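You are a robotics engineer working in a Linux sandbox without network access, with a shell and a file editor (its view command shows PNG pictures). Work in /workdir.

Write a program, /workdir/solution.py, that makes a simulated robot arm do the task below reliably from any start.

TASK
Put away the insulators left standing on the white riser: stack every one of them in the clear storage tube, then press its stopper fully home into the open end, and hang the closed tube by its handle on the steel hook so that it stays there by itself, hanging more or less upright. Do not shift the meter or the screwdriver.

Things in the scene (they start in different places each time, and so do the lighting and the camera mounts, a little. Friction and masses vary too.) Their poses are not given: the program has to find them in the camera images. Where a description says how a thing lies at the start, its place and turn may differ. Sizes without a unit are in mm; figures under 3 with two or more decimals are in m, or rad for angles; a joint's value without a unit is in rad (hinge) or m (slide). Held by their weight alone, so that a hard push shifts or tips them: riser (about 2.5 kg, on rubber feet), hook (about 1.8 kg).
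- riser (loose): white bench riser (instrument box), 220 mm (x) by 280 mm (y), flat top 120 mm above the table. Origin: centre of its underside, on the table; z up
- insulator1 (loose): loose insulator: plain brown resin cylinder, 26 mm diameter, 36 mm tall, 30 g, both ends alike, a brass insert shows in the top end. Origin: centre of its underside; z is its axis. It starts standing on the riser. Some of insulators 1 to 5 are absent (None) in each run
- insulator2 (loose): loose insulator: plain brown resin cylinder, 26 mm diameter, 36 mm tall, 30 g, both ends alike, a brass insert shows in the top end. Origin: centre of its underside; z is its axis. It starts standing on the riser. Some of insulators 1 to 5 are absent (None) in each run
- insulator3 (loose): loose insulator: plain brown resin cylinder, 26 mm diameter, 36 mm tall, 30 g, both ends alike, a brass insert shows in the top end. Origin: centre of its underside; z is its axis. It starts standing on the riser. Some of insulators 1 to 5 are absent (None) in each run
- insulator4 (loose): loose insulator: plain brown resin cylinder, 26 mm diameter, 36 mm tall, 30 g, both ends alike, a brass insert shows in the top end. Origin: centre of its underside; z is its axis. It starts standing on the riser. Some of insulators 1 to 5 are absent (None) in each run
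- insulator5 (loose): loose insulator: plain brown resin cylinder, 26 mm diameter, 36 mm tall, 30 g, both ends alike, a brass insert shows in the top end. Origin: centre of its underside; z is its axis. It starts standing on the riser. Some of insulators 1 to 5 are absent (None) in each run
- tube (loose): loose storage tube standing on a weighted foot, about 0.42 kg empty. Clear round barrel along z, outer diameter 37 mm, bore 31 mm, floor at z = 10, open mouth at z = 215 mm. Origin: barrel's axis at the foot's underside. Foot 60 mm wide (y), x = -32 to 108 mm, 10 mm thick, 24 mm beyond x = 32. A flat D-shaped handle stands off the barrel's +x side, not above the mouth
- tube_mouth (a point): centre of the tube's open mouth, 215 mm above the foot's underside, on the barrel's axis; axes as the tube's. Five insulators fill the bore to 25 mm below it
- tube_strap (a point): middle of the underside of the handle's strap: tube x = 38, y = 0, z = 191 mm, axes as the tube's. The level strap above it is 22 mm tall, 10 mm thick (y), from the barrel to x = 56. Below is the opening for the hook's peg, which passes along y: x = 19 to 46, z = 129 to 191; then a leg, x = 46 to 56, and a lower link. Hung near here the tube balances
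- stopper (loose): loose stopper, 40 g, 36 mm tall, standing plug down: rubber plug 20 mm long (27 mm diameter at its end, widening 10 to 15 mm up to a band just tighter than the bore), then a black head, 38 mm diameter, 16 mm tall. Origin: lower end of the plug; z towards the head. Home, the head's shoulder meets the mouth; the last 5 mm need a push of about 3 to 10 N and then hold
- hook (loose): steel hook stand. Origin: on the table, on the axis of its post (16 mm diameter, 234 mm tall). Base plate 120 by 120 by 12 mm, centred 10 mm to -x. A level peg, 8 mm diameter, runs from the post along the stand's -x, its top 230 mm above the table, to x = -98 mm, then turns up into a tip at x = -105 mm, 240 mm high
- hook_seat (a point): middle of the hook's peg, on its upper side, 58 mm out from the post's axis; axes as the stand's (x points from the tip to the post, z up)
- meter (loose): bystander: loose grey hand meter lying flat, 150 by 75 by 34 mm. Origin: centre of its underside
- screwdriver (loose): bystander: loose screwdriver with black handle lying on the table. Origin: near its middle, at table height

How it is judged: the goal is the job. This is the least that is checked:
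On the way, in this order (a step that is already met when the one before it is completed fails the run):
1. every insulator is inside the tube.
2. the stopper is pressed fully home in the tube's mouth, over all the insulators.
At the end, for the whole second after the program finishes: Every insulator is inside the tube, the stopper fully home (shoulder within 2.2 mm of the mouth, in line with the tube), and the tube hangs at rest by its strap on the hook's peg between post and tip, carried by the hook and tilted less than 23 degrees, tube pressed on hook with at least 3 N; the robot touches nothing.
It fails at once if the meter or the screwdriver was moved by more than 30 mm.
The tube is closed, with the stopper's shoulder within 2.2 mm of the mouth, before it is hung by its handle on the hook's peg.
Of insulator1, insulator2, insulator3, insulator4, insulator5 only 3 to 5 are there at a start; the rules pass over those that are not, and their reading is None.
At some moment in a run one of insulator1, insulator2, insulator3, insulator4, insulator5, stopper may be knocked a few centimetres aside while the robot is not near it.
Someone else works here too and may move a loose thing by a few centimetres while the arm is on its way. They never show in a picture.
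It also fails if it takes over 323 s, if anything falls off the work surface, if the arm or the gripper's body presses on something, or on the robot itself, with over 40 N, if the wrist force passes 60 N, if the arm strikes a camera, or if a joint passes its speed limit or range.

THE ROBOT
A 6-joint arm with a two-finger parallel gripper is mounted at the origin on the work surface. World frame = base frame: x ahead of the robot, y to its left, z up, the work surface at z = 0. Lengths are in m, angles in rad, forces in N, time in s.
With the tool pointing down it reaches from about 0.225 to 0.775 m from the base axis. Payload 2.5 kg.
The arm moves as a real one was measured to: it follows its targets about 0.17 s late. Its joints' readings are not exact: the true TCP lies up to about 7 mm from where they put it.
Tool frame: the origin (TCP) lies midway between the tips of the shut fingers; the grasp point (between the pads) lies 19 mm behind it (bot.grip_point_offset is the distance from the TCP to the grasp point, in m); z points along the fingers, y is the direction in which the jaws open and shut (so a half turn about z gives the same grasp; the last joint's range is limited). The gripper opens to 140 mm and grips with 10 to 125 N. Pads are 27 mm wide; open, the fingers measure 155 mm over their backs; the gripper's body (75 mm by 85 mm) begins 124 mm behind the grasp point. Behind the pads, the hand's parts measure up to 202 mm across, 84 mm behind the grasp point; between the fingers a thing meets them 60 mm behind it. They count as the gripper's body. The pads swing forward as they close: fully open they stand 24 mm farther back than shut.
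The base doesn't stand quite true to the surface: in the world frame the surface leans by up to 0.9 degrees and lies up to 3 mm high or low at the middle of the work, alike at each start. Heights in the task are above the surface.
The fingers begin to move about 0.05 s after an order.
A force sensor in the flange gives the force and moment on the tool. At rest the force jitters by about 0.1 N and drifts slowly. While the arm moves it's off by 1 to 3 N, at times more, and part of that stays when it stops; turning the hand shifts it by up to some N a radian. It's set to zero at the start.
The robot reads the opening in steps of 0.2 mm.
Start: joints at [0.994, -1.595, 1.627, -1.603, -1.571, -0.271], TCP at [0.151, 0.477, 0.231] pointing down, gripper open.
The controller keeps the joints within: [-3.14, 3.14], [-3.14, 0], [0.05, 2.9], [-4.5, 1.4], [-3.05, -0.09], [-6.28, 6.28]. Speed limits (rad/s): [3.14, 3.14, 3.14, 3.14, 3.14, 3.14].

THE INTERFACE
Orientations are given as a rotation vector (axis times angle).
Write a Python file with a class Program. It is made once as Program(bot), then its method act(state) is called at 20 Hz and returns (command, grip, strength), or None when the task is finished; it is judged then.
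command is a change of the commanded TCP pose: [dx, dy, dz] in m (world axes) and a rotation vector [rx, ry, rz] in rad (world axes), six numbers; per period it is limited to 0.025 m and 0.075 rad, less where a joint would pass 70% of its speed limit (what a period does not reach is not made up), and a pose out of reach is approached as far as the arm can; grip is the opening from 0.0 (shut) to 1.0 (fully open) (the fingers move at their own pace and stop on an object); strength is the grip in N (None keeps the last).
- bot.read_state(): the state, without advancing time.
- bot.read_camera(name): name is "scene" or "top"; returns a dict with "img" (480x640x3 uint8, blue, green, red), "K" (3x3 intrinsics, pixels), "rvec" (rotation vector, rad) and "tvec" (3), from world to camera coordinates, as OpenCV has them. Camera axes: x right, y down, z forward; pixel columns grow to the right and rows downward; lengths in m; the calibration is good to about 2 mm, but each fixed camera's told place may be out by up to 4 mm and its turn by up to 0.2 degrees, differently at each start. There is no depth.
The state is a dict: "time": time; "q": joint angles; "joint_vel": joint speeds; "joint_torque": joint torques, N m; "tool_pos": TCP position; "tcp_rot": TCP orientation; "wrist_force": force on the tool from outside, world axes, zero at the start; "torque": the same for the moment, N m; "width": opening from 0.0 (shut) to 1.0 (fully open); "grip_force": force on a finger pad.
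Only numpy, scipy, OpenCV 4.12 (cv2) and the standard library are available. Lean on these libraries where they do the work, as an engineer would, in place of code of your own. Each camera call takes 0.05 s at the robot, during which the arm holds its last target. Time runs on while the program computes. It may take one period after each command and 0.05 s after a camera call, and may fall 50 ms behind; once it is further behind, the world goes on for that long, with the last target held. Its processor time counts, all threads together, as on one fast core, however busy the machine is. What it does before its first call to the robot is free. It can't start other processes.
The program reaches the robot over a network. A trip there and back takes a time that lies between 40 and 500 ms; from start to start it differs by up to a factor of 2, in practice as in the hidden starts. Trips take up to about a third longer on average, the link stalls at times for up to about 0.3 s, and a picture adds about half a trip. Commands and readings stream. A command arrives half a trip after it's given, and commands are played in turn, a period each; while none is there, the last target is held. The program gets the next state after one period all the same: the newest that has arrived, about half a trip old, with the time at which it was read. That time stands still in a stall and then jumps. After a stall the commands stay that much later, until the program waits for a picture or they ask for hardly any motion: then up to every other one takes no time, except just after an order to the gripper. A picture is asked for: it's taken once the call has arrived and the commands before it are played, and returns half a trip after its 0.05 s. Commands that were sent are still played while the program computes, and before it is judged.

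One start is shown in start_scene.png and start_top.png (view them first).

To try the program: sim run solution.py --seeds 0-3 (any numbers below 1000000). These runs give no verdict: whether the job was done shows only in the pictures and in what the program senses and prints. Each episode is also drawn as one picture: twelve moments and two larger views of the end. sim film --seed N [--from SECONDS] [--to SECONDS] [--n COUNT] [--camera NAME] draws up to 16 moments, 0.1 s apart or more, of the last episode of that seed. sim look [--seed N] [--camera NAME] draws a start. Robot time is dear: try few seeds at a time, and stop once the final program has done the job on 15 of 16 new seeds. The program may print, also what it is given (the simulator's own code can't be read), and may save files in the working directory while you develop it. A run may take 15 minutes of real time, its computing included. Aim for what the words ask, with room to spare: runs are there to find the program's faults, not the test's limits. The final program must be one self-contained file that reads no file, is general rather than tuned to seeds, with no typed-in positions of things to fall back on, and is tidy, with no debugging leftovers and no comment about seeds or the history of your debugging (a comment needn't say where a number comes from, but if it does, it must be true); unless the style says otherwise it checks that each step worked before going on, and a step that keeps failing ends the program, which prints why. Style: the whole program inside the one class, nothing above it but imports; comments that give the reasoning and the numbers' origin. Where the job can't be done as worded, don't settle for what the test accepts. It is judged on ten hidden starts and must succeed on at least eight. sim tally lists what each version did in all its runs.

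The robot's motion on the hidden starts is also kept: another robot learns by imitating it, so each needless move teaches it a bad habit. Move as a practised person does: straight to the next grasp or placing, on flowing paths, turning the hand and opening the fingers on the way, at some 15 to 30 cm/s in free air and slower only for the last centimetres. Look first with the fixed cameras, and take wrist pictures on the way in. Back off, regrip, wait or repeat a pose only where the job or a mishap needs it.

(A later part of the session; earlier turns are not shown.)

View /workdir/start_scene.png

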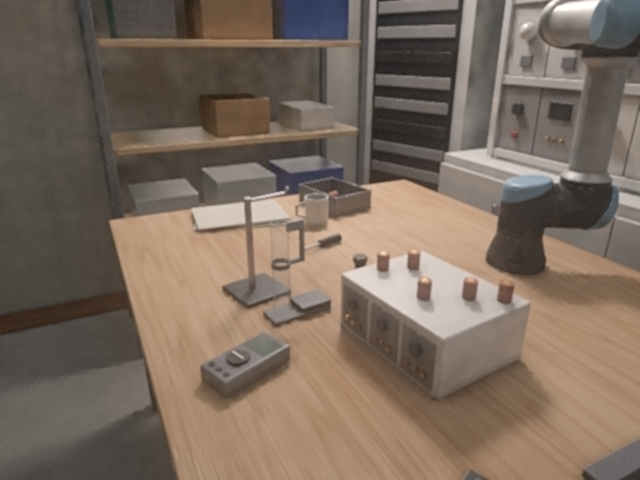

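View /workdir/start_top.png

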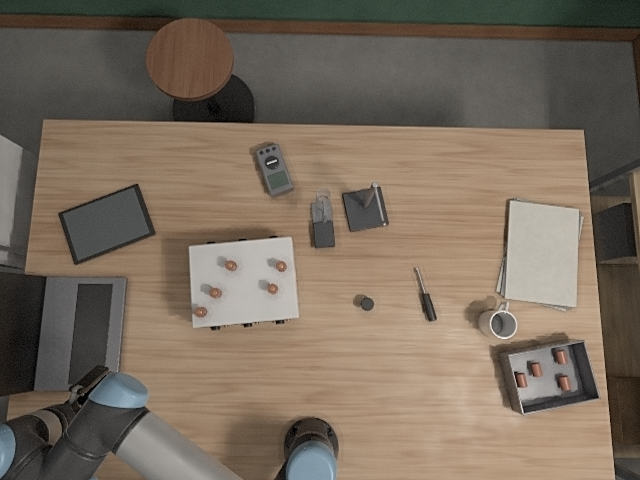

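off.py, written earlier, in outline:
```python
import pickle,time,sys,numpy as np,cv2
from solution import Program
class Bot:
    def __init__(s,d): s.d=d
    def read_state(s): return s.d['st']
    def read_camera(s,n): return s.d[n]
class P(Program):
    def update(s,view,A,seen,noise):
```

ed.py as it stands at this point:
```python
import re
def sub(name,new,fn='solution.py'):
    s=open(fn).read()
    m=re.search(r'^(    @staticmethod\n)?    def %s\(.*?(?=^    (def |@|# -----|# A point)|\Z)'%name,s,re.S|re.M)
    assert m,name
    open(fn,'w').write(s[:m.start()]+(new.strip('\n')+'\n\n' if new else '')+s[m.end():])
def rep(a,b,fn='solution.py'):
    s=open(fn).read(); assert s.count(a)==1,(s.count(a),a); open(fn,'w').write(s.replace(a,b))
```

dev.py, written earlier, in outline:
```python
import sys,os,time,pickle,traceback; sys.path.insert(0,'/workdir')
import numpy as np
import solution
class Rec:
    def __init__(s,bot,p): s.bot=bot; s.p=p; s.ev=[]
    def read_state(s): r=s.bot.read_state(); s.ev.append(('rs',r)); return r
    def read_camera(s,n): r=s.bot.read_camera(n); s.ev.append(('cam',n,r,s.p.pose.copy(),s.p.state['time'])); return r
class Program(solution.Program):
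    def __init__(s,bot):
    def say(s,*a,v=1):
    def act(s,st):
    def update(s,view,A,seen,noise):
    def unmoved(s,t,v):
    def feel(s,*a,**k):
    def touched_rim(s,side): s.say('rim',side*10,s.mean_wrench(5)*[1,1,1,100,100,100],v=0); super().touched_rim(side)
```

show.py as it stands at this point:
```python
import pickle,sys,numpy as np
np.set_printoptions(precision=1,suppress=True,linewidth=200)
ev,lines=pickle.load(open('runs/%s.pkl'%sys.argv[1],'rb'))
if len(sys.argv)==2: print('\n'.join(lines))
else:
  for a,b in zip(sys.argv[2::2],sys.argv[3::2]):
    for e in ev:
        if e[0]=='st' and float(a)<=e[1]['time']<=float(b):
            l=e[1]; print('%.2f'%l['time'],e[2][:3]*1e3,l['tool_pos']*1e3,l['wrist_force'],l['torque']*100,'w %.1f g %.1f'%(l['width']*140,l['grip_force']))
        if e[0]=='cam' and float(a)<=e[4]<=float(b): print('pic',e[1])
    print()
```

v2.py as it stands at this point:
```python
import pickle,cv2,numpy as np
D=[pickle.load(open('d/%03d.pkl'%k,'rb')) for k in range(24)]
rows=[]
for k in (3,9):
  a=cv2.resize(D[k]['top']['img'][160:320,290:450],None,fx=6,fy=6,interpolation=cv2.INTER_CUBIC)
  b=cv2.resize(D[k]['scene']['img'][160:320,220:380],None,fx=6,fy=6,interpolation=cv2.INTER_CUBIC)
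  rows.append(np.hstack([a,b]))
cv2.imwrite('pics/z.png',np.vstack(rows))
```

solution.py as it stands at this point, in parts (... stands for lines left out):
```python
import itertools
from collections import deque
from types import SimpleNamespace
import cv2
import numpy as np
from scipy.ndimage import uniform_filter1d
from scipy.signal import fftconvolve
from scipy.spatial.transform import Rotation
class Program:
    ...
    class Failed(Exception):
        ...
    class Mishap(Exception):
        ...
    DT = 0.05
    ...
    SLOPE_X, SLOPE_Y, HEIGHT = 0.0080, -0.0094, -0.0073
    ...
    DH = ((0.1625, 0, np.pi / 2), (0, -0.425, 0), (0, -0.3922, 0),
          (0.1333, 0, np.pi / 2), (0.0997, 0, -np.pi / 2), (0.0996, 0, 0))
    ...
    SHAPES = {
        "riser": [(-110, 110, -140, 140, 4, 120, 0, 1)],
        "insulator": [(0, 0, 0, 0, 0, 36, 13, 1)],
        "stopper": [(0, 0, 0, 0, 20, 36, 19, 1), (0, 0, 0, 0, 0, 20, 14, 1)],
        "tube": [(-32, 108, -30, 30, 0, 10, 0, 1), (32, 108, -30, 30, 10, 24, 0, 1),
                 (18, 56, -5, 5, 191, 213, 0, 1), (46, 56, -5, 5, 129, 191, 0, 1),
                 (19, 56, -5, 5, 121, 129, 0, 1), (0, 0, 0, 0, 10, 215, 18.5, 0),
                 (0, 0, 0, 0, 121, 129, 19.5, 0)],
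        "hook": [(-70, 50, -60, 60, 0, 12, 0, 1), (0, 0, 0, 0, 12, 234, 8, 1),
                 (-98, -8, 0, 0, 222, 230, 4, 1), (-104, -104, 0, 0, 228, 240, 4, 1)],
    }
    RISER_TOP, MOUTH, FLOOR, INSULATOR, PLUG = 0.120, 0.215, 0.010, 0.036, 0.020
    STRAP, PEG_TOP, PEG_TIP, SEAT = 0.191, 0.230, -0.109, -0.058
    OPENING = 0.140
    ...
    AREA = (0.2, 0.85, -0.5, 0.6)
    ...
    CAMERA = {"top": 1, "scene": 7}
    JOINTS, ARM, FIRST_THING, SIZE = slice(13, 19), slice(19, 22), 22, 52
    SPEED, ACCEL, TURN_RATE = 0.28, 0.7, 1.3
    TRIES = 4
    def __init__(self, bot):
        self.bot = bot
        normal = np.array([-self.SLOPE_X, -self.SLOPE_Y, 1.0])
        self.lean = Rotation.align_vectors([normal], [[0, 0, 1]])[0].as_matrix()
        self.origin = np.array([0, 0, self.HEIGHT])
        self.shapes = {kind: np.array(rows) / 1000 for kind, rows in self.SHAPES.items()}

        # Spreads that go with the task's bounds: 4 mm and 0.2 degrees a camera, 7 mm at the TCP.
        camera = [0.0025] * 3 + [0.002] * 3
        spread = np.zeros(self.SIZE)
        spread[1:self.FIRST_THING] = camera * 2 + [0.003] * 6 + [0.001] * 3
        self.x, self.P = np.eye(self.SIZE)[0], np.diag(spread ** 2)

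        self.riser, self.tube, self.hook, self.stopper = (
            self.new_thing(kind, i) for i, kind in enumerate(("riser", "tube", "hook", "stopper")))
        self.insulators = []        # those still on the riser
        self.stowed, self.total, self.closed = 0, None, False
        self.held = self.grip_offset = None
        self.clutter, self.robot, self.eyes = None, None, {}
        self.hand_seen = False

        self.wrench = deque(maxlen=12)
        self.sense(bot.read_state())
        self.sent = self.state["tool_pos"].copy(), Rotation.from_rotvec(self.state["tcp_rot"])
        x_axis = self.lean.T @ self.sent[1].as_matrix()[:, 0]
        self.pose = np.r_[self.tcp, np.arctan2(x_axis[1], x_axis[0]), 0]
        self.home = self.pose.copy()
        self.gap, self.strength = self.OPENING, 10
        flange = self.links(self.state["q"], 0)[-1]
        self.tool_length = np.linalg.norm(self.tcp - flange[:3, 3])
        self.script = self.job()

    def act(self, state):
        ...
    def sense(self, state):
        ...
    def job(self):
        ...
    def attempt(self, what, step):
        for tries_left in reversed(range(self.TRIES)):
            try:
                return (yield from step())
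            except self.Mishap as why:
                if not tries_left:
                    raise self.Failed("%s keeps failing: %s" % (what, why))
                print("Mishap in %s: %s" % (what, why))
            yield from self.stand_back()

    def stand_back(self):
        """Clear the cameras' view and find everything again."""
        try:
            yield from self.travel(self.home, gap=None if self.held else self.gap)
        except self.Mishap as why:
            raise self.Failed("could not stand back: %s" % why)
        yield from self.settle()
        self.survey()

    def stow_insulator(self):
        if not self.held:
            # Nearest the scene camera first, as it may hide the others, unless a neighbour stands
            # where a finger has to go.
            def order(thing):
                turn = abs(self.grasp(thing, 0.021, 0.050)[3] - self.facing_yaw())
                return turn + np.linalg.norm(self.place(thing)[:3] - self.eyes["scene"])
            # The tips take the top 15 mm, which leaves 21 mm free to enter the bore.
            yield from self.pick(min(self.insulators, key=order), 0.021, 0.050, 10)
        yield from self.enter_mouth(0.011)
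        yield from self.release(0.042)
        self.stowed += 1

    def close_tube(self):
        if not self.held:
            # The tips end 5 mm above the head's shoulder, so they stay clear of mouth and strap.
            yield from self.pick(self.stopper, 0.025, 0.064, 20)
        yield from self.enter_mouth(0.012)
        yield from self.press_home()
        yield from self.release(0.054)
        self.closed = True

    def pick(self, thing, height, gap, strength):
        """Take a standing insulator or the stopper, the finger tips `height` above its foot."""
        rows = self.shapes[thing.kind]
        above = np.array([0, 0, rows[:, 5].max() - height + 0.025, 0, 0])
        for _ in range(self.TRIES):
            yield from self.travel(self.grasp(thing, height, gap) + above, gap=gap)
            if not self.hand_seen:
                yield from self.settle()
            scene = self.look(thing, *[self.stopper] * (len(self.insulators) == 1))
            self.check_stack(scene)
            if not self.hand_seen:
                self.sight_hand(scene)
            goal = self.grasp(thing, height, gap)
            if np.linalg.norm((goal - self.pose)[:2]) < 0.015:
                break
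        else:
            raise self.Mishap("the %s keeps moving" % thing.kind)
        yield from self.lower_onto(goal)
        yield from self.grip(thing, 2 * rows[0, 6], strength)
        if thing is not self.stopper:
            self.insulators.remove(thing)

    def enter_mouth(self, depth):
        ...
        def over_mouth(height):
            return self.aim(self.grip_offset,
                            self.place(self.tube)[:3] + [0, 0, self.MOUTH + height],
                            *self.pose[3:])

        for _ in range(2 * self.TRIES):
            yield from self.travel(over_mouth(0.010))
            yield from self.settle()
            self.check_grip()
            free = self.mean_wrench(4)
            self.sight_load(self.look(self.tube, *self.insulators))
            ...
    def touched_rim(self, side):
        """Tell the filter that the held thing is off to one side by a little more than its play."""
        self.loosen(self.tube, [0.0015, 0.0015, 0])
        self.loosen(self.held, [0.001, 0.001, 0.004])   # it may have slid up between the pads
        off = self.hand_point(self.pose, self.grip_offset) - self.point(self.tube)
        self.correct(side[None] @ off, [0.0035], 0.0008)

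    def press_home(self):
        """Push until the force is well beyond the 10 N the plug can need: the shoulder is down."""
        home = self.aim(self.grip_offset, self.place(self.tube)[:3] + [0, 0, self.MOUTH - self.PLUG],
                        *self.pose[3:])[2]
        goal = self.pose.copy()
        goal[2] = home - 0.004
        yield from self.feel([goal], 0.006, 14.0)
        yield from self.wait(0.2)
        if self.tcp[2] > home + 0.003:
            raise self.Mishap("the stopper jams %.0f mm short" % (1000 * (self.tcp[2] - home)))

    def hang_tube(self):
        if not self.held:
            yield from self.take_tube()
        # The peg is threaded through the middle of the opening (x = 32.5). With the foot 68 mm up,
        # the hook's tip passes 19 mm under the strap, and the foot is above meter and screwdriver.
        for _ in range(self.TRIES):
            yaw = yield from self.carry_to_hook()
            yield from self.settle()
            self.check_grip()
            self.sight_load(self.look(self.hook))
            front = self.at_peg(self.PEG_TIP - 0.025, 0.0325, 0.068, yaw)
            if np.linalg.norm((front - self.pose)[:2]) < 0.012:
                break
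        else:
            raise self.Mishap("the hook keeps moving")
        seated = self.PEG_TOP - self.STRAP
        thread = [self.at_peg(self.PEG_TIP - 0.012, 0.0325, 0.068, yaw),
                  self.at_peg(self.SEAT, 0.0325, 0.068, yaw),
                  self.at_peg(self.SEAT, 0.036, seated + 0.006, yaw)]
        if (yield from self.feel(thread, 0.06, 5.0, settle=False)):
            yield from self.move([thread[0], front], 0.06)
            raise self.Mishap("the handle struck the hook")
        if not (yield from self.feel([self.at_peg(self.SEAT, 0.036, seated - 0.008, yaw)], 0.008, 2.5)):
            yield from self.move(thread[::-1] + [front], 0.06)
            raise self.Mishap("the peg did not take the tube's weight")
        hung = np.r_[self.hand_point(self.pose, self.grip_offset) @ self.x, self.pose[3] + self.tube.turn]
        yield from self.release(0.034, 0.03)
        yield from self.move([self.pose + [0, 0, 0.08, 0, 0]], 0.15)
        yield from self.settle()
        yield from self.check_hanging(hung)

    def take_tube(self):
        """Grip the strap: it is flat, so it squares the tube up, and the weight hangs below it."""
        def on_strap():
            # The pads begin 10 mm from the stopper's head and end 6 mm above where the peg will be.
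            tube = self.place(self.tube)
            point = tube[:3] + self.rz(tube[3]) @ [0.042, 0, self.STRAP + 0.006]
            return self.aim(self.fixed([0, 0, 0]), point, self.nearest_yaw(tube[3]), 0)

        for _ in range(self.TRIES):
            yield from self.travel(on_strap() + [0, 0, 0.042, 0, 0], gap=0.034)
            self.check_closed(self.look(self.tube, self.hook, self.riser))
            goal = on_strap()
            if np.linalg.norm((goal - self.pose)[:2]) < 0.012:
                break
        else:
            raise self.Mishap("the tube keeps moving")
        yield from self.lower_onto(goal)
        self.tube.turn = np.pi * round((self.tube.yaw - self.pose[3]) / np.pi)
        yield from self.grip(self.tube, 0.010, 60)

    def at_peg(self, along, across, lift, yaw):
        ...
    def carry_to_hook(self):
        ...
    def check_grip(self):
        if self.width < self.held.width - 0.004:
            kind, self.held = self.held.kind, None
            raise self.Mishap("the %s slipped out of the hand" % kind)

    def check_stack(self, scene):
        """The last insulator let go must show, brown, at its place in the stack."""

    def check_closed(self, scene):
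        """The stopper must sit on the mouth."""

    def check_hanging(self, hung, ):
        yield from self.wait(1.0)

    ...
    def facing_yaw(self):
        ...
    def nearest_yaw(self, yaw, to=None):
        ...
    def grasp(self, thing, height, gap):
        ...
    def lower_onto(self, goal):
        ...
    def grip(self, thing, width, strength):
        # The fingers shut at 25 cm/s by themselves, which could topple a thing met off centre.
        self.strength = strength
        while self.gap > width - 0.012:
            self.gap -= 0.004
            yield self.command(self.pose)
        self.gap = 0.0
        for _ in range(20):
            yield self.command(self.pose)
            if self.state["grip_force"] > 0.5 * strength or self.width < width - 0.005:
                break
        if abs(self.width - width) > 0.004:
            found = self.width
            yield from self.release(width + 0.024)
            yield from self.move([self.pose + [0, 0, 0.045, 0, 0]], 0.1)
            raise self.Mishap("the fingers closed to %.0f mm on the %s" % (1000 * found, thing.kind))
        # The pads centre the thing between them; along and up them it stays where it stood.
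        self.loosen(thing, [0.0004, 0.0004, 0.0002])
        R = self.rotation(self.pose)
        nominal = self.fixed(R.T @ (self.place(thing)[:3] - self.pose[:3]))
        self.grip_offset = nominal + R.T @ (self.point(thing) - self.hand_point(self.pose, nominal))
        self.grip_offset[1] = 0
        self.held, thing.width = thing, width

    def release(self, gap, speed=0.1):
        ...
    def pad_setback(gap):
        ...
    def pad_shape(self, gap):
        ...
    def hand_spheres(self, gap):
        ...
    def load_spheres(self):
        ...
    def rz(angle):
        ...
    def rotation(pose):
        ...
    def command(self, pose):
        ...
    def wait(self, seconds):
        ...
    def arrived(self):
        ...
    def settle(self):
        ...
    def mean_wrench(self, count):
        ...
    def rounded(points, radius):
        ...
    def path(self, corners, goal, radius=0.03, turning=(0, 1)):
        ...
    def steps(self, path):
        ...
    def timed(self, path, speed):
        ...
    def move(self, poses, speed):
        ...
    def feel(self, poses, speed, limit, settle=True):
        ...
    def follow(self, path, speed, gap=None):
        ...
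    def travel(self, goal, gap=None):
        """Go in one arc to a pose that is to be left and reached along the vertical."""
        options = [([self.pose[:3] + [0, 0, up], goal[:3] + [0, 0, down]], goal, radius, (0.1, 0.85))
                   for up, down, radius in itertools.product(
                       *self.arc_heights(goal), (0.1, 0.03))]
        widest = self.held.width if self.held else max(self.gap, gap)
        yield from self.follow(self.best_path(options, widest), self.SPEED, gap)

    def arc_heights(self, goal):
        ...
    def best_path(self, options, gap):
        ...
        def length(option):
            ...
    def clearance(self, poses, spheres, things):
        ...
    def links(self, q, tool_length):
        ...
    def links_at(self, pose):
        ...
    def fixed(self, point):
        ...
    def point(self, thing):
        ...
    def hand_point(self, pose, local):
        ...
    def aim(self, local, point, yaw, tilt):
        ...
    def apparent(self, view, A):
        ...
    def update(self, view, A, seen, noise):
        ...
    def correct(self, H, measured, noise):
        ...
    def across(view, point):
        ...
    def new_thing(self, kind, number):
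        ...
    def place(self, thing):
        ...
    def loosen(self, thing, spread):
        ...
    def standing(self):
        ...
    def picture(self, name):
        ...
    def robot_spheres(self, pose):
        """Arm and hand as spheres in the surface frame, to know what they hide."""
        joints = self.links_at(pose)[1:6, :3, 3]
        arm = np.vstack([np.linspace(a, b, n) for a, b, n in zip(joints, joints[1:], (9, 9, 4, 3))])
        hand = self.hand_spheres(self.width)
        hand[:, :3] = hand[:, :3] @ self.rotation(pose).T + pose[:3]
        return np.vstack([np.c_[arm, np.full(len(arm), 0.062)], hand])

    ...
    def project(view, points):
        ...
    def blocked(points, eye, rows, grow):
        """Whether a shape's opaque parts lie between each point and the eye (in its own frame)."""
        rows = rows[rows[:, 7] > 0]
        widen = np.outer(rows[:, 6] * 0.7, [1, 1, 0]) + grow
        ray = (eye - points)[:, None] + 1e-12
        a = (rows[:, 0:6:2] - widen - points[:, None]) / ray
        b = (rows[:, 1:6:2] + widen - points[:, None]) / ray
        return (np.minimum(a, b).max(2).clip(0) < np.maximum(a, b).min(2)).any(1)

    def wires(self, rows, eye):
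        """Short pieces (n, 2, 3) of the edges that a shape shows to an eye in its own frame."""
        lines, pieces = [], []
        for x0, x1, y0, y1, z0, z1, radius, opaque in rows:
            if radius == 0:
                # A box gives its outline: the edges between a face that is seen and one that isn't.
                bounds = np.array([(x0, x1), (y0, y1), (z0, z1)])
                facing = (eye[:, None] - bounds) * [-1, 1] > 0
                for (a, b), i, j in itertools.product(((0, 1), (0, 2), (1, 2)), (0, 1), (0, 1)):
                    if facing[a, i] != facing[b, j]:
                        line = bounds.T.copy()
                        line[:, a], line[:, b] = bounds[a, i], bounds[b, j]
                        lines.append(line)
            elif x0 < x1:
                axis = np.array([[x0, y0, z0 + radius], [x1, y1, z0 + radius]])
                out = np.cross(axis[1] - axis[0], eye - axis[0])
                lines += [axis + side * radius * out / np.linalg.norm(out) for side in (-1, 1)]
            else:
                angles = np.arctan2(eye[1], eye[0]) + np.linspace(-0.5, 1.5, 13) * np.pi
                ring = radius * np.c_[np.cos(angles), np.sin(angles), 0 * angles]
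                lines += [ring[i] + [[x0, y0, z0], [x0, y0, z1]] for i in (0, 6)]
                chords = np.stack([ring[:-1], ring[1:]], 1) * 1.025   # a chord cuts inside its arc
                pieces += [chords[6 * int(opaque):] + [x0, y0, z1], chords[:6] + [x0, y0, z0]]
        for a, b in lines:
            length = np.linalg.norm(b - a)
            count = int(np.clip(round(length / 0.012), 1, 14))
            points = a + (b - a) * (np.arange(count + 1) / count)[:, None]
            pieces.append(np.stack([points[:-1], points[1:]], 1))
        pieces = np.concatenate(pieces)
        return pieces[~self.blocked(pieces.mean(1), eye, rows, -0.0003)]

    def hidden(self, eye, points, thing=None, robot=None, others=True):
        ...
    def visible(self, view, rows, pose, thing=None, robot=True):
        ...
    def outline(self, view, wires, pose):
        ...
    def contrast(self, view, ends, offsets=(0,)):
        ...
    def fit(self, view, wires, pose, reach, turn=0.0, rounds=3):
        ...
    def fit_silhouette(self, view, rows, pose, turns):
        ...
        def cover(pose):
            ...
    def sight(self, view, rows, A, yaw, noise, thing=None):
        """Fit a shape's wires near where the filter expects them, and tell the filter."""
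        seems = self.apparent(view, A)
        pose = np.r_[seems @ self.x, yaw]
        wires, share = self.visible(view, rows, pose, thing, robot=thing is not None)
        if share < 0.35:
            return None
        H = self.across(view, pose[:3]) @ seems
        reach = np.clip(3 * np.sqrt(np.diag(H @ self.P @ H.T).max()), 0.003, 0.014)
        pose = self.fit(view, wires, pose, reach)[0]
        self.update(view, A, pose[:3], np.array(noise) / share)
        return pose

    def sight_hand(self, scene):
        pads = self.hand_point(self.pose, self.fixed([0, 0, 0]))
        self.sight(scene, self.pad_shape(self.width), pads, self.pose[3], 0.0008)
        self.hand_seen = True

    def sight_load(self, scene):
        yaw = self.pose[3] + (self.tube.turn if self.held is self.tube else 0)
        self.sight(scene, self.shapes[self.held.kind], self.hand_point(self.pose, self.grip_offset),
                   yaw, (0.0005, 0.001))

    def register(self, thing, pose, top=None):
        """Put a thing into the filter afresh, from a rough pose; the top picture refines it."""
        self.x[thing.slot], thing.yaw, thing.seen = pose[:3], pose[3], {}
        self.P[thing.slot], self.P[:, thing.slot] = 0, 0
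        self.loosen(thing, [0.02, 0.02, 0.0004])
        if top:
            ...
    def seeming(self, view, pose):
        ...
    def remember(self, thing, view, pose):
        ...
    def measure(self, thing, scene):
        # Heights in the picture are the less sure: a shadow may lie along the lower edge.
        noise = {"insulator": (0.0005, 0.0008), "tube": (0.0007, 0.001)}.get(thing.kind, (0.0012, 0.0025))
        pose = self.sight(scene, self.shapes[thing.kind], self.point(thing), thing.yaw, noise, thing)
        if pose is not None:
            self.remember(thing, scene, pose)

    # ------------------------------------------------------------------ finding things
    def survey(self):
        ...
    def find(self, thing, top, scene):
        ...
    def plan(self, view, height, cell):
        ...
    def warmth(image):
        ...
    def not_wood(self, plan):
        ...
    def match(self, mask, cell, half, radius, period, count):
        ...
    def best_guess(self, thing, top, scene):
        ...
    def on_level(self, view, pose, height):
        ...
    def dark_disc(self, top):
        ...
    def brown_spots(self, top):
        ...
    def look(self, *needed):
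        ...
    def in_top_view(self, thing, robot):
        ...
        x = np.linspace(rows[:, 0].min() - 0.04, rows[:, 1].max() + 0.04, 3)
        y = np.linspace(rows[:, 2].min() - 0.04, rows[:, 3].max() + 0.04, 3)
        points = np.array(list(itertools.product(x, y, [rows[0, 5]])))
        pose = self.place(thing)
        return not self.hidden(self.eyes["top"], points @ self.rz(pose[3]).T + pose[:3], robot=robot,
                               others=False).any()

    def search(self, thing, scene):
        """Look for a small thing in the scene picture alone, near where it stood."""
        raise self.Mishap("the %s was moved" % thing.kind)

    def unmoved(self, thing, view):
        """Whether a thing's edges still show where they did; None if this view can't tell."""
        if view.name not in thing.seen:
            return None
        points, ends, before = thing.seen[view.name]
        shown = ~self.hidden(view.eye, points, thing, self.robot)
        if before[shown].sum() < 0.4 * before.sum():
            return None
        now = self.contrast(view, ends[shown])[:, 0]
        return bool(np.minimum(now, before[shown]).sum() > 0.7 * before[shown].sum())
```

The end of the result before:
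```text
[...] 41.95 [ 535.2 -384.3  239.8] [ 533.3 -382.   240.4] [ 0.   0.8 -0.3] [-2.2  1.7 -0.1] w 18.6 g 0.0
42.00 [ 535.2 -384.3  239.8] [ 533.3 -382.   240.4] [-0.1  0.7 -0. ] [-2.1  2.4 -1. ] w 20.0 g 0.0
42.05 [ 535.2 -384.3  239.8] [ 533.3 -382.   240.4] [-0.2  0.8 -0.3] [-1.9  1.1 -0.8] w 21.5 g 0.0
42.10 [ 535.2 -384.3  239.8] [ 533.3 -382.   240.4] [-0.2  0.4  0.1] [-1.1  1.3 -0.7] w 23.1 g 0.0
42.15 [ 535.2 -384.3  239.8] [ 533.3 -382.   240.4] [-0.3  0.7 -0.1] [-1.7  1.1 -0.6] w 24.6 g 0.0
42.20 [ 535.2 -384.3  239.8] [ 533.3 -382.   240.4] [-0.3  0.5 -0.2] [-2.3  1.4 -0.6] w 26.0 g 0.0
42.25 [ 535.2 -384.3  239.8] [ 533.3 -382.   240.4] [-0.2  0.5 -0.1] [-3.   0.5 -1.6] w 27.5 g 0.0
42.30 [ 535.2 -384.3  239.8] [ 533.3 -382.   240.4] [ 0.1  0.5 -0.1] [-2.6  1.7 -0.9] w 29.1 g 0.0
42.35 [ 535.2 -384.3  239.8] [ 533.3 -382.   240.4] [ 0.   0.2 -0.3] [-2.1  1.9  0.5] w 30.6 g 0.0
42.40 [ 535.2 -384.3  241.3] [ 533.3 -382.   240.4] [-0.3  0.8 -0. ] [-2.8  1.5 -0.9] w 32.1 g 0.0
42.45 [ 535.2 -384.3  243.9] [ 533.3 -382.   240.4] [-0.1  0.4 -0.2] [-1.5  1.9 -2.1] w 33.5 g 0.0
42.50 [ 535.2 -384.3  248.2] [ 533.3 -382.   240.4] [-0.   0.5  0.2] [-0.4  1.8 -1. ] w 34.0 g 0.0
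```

```bash
cd /workdir; cat > pv.py <<'E'
from off import *
ims=[]
for r in sys.argv[1:]:
  ev,_=pickle.load(open('runs/%s.pkl'%r,'rb')); p=P(Bot({'st':ev[0][1]}))
  for e in ev:
    if e[0]=='cam' and e[1]=='scene' and e[4]>0:
        p.bot.d['scene']=e[2]; v=p.picture('scene'); im=overlay(p,v,[],e[3][:3]-[0,0,.06],64,384); cv2.putText(im,'%.1f'%e[4],(5,20),0,.7,(0,255,0),2); ims.append(im)
while len(ims)%5: ims.append(ims[0]*0)
cv2.imwrite('pics/z.png',np.vstack([np.hstack(ims[i:i+5]) for i in range(0,len(ims),5)]))
E
python3 pv.py 255201; sim film --seed 9 --from 42 --to 45.8 --n 16
```

View /workdir/pics/z.png

```text
picture: /workdir/pics/part_0_9.png
```

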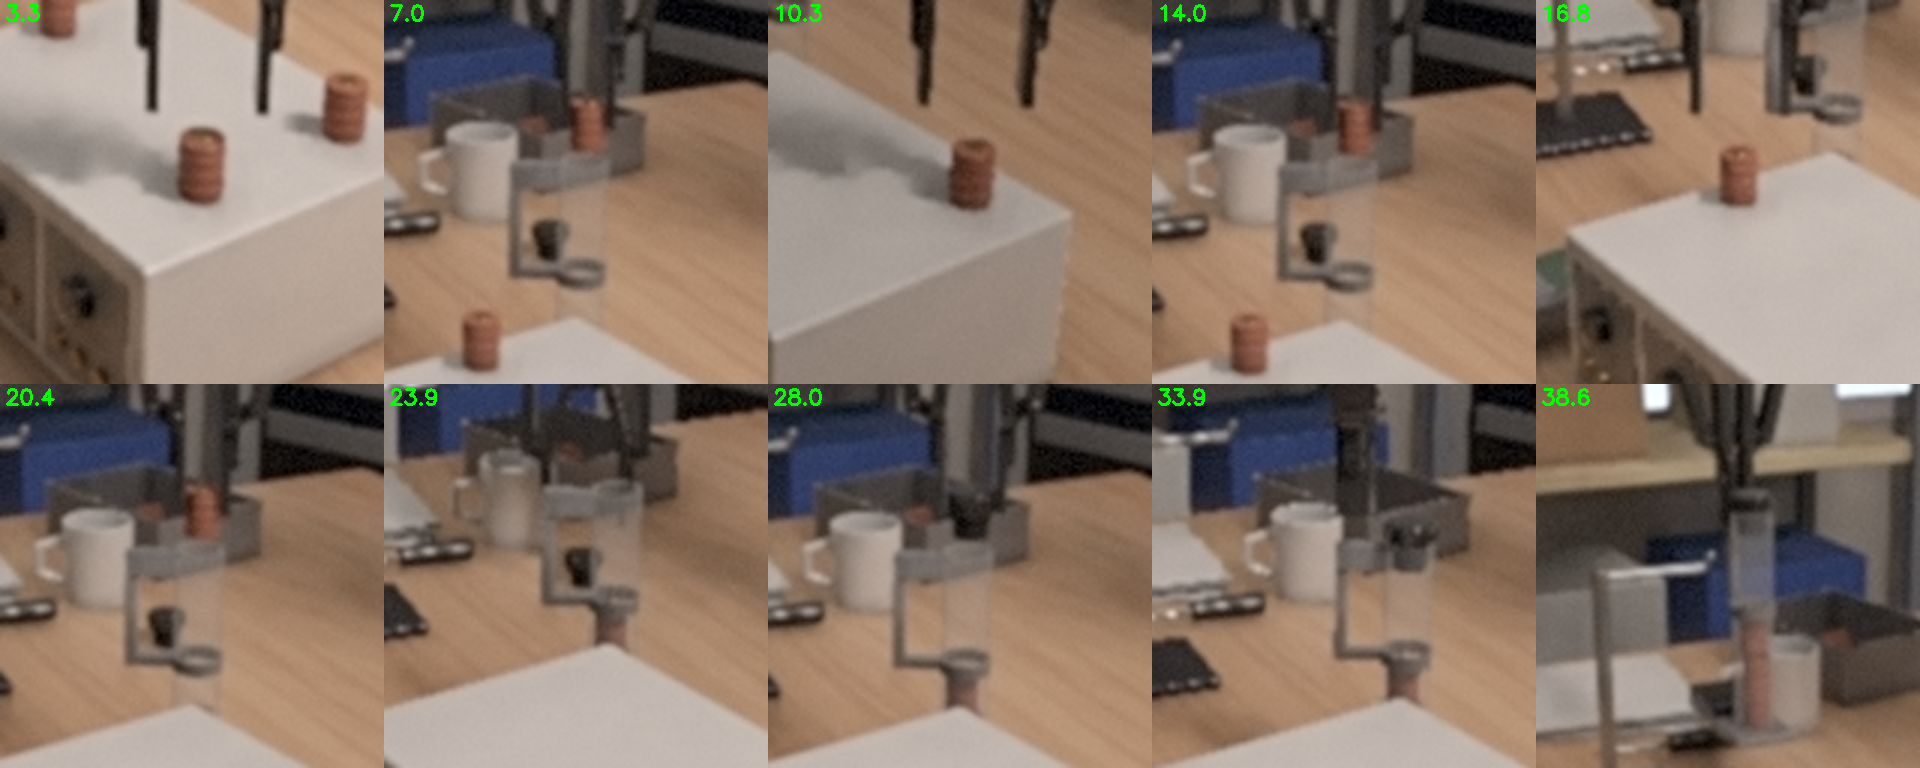

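```bash
cd /workdir; cat > e6.py <<'E'
from ed import *
sub('search','''
    def search(self, thing, scene):
        """Look for an insulator or the stopper in the scene picture alone, about where it stood."""
        if thing.kind not in ("insulator", "stopper"):
            raise self.Mishap("the %s was moved" % thing.kind)
        old = self.seeming(scene, self.place(thing))
        steps = np.arange(-0.08, 0.081, 0.002)
        places = old[:3] + np.array(list(itertools.product(steps, steps, [0])))
        # Only places that have its colour, and that no other insulator takes, are worth fitting.
        unlike = np.log((self.colour(scene, places) + 20) / (thing.colour + 20))
        keep = (np.abs(unlike.mean(1)) < 0.45) & (np.ptp(unlike, axis=1) < 0.2)
        for other in self.insulators:
            if other is not thing:
                keep &= np.linalg.norm(places - self.seeming(scene, self.place(other))[:3], axis=1) > 0.02
        if not keep.any():
            raise self.Mishap("the %s is gone from its place" % thing.kind)
        wires = self.wires(self.shapes[thing.kind], scene.eye - old[:3])
        ends = self.project(scene, wires + places[keep][:, None, None]).reshape(-1, 2, 2)
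        scores = np.concatenate([self.contrast(scene, part) for part in np.array_split(ends, 8)])
        scores = scores.reshape(-1, len(wires)).mean(1)
        if scores.max() < 0.65 * thing.seen["scene"][2].mean():
            raise self.Mishap("the %s is gone from its place" % thing.kind)
        shift = places[keep][scores.argmax()] - old[:3]
        if np.linalg.norm(shift) > 0.005:
            self.register(thing, self.place(thing) + np.r_[shift, 0])
            self.measure(thing, scene)

    def colour(self, view, places, height=0.022):
        """The picture's colour at a height above each place."""
        pixels = self.project(view, places + [0, 0, height])
        return cv2.remap(view.image, pixels[:, None], None, cv2.INTER_LINEAR)[:, 0]
''')
rep("""            self.remember(thing, scene, pose)
""","""            self.remember(thing, scene, pose)
            thing.colour = self.colour(scene, pose[None, :3])[0]
""")
rep("0.003, 0.014)\n","0.003, 0.014 if thing is self.riser or thing is None else 0.007)\n")
rep("""        rows = rows[rows[:, 7] > 0]
""","")
rep("Whether a shape's opaque parts lie","Whether a shape lies")
rep("self.blocked(pieces.mean(1), eye, rows, -0.0003)","self.blocked(pieces.mean(1), eye, rows[rows[:, 7] > 0], -0.0003)")
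rep("""        hand[:, :3] = hand[:, :3] @ self.rotation(pose).T + pose[:3]
""","""        hand[:, :3] = hand[:, :3] @ self.rotation(pose).T + pose[:3]
        hand[:, 3] += 0.005     # it may not quite have arrived
""")
sub('sight_load','''
    def sight_load(self, scene):
        # The black stopper often has a dark background, and is then hard to make out.
        noise = (0.0015, 0.003) if self.held is self.stopper else (0.0005, 0.001)
        self.sight(scene, self.shapes[self.held.kind], self.hand_point(self.pose, self.grip_offset), 0, noise)
''')
sub('stand_back','''
    def stand_back(self):
        """Draw in towards the base until the cameras have a clear view, and find everything again."""
        bearing = np.arctan2(self.pose[1], self.pose[0])
        spots = [np.r_[self.rz(bearing + turn) @ [0.27, 0, 0.27], self.pose[3:]] for turn in (0, 0.4, 0.8)]
        clear = (spot for spot in spots
                 if all(self.in_top_view(thing, self.robot_spheres(spot)) for thing in self.standing()))
        yield from self.travel(next(clear, np.r_[self.home, self.pose[3:]]))
        yield from self.settle()
        self.survey()
''')
rep("self.home = self.pose.copy()","self.home = self.tcp + [0, 0, 0.04]")
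rep("max(self.gap, gap)\n","max(self.gap, gap or 0)\n")
sub('press_home','''
    def press_home(self):
        """Push until the force is twice the 10 N the plug can need: then the shoulder is down."""
        seat = self.place(self.tube)[:3] + [0, 0, self.MOUTH - self.PLUG]
        home = self.aim(self.grip_offset, seat, *self.pose[3:])[2]
        self.strength, free = 40, self.mean_wrench(4)[:3]
        while (push := self.wrench[-1][:3] - free)[2] < 20:
            if self.pose[2] < home - 0.006:
                raise self.Mishap("the stopper meets no resistance")
            # Arm and grip give only 1 mm to some 15 N, so the end is slow. Yielding sideways lets
            # the plug centre itself.
            speed = 0.012 if self.pose[2] > home + 0.003 else 0.005
            yield self.command(self.pose + np.r_[0.0008 * push[:2].clip(-3, 3), -speed, 0, 0] * self.DT)
        short = self.tcp[2] - home
        yield self.command(np.r_[self.pose[:2], self.tcp[2] + 0.001, self.pose[3:]])
        yield from self.wait(0.15)
        if short > 0.003:
            raise self.Failed("the stopper jams %.0f mm short of home" % (1000 * short))
''')
rep("0.025, 0.064, 20)","0.025, 0.064)")
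rep("0.021, 0.050, 10)","0.021, 0.050)")
rep("def pick(self, thing, height, gap, strength):","def pick(self, thing, height, gap):")
rep("        yield from self.grip(thing, 2 * rows[0, 6], strength)","        # With the lightest grip it slides between the pads, should it land on the tube's rim.\n        yield from self.grip(thing, 2 * rows[0, 6], 10)")
rep("self.grip(self.tube, 0.010, 60)","self.grip(self.tube, 0.010, 40)")
rep("if abs(self.width - width) > 0.004:","if not -0.005 < self.width - width < 0.003:     # under load the reading is up to 3 mm low")
rep("self.held.width - 0.004","self.held.width - 0.006")
rep("""            yield from self.settle()
            self.check_grip()
            self.sight_load(self.look(self.hook))
""","""            self.check_grip()
            self.look(self.hook)
""")
rep("self.at_peg(self.SEAT, 0.036, seated + 0.006, yaw)","self.at_peg(self.SEAT, 0.0325, seated + 0.005, yaw)")
rep("self.at_peg(self.SEAT, 0.036, seated - 0.008, yaw)], 0.008, 2.5","self.at_peg(self.SEAT, 0.0325, seated - 0.008, yaw)], 0.007, 2.0")
rep("self.check_closed(self.look(self.tube, self.hook, self.riser))","self.look(self.tube, self.hook, self.riser)")
sub('check_closed','')
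rep("self.look(thing, *[","self.look(self.riser, thing, *[")
rep("self.look(self.tube, *self.insulators)","self.look(self.tube, self.riser, *self.insulators)")
E
python3 e6.py
cat >> dev.py <<'E'
    def press_home(s):
        seat=s.place(s.tube)[:3]+[0,0,s.MOUTH-s.PLUG]; h=s.aim(s.grip_offset,seat,*s.pose[3:])[2]; p=s.pose.copy()
        yield from super().press_home(); s.say('pressed: short %.1f'%((s.tcp[2]-h)*1e3),'moved',(s.pose-p)[:2]*1e3)
    def search(s,t,v):
        a=s.place(t); super().search(t,v); s.say('search',t.kind,(s.place(t)-a)[:2]*1e3,v=0)
    def find(s,t,*v):
        a=s.place(t); super().find(t,*v)
        if a[0]: s.say('find',t.kind,(s.place(t)-a)[:2]*1e3,'%.1f'%np.degrees(s.place(t)[3]-a[3]),v=0)
    def check_hanging(s,h):
        s.rec.ev.append(('hung',h))
        yield from super().check_hanging(h)
E
cat > dev_miss.py <<'E'
import sys; sys.path.insert(0,'/workdir')
import dev,numpy as np
class Program(dev.Program):
    k=0; last=None
    def sight_load(s,v):
        super().sight_load(v)
        if s.held is not s.last:
            s.last=s.held; a=[1.05,-2.1,2.6,-.5,1.05,4.2][s.k]; s.k+=1
            d=np.array([np.cos(a),np.sin(a),0])*.0045; s.x[s.tube.slot]+=d; s.say('BIAS',d*1e3,v=0)
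    def check_hanging(s,h):
        s.rec.ev.append(('hung',h))
        for i in range(16):
            s.picture('top' if i>=8 else 'scene'); yield from s.wait(.05)
E
time sim run dev_miss.py --seeds 1-2
```

```text
seed 1: ran (70.22 s, 0.37 s of it while the program computed)
  peaks (forces smoothed over 0.04 s; joint_speed as a share of its limit): {'wrist_N': 26.88, 'joint_speed': 0.24}; upsets: ['insulator4 knocked at 40.2 s']
  printed:
    id 122307
    6.55 BIAS [2.2 3.9 0. ]
    8.17 rim [-9.7  2.5  0. ] [ -0.2  -2.3  13.  -68.2  22.6  -0.7]
    The insulator met the rim; correcting.
    10.28 rim [-10.    0.5   0. ] [ -1.8  -2.   10.6 -60.8  67.1   3.8]
    The insulator met the rim; correcting.
    12.45 rim [-9.8  2.2  0. ] [ -2.4  -1.    9.  -26.4  88.9  -0. ]
    The insulator met the rim; correcting.
    14.62 rim [8.9 4.6 0. ] [ -2.5  -0.4  12.8 -15.5  69.7  -0. ]
    The insulator met the rim; correcting.
    16.73 rim [-7.  -7.1  0. ] [ -2.1  -0.6  11.6 -20.9  59.5  -0.8]
    The insulator met the rim; correcting.
    18.83 rim [-5.3  8.5  0. ] [-2.2 -0.3 14.4 -9.4 63.  -0.6]
    The insulator met the rim; correcting.
    20.90 rim [3.1 9.5 0. ] [-1.5 -0.1 14.2  8.  41.5 -0.5]
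    The insulator met the rim; correcting.
    22.92 rim [-7.7  6.3  0. ] [-1.5  0.2 10.5  4.6 41.8 -0.7]
    The insulator met the rim; correcting.
    Mishap in stowing an insulator: the insulator does not go into the mouth
    25.17 find hook [ 561.2 -318.5] -0.3
    25.17 find tube [ 666.1 -113.3] 0.1
    25.17 find stopper [ 525.3 -129.8] 0.0
    29.47 rim [ 4.9 -8.7  0. ] [  0.4  -0.2  -0.3 -14.  -17.8  -0. ]
    The insulator met the rim; correcting.
    31.53 rim [-8.2  5.8  0. ] [ -2.7   1.2  15.8  56.6 113.3   0.9]
    The insulator met the rim; correcting.
    33.60 rim [ 9.6 -2.9  0. ] [  0.3  -1.2   4.6 -35.1 -11.2   1.2]
    The insulator met the rim; correcting.
    35.62 rim [-5.6  8.3  0. ] [-0.5  0.  12.8  7.6 20.   1.1]
    The insulator met the rim; correcting.
    37.58 rim [-9.8  1.8  0. ] [ 0.2  0.1 -0.3 -0.8 -1.3  0.2]
    The insulator met the rim; correcting.
    44.52 unmoved tube scene False
    Mishap in stowing an insulator: the tube was moved
    46.93 find hook [ 560.5 -318.5] 0.1
    46.93 find tube [ 662.2 -110.5] 3.2
    46.93 find stopper [ 524.6 -130.1] 0.0
    49.68 BIAS [-2.3 -3.9  0. ]
    51.25 rim [-4.5  8.9  0. ] [  0.9   2.5  14.5  83.  -14.2   1.8]
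    The insulator met the rim; correcting.
    53.37 rim [-4.2  9.1  0. ] [ -1.2   3.1  15.  107.8  47.1   0.9]
    The insulator met the rim; correcting.
    55.43 rim [-9.3  3.7  0. ] [-1.5  2.1 12.4 65.3 57.9  0.6]
    The insulator met the rim; correcting.
    57.54 rim [-9.   4.4  0. ] [-1.   2.  10.5 60.9 41.7  0.1]
    The insulator met the rim; correcting.
    59.71 rim [-8.   5.9  0. ] [-0.5  1.6 11.9 53.6 23.4  0. ]
    The insulator met the rim; correcting.
    61.83 rim [-9.1  4.2  0. ] [-1.7 -0.  14.6  5.1 47.8  0.7]
    The insulator met the rim; correcting.
    63.84 rim [-9.8  2.2  0. ] [-1.5 -0.5 13.6 -4.5 49.6  0.4]
    The insulator met the rim; correcting.
    65.91 rim [-8.1 -5.9  0. ] [ -2.4  -0.8  16.6 -22.6  65.4   1.7]
    The insulator met the rim; correcting.
    Mishap in stowing an insulator: the insulator does not go into the mouth
    Stopped: the hand bumped into something
seed 2: ran (38.02 s, 0.13 s of it while the program computed)
  peaks (forces smoothed over 0.04 s; joint_speed as a share of its limit): {'wrist_N': 30.46, 'joint_speed': 0.21}
  printed:
    id 160105
    7.17 BIAS [2.2 3.9 0. ]
    8.74 rim [3.2 9.5 0. ] [-0.1 -0.8 -0.4 -7.1  2.  -0.4]
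    The insulator met the rim; correcting.
    17.88 BIAS [-2.3 -3.9  0. ]
    19.44 rim [-7.2  6.9  0. ] [-0.2  1.3  3.  55.7 11.8 -2.3]
    The insulator met the rim; correcting.
    21.56 rim [-2.8  9.6  0. ] [-1.2  1.6  9.1 64.3 30.4 -0. ]
    The insulator met the rim; correcting.
    23.62 rim [3.8 9.2 0. ] [-1.8  1.5 13.8 61.5 48.3  0.3]
    The insulator met the rim; correcting.
    25.69 rim [-1.3  9.9  0. ] [-2.1  1.4 14.5 63.7 59.5 -0.6]
    The insulator met the rim; correcting.
    27.76 rim [-9.6  2.7  0. ] [-2.8  0.7 16.3 42.8 89.1 -0.3]
    The insulator met the rim; correcting.
    29.77 rim [-10.   1.   0.] [-3.3  0.2 16.9 27.  94.9 -0.1]
    The insulator met the rim; correcting.
    31.69 rim [-9.6  2.6  0. ] [-2.8  0.4 15.4 25.  87.   1.2]
    The insulator met the rim; correcting.
    33.66 rim [-9.8  2.2  0. ] [-2.6 -0.2 14.4 10.4 81.7  0.7]
    The insulator met the rim; correcting.
    Mishap in stowing an insulator: the insulator does not go into the mouth
    Stopped: the hand bumped into something
seed 1 drawn, picture: /workdir/pics/film_28_1.png
seed 2 drawn, picture: /workdir/pics/film_28_2.png
2 run

real	2m45.470s
user	0m0.065s
sys	0m0.025s
```

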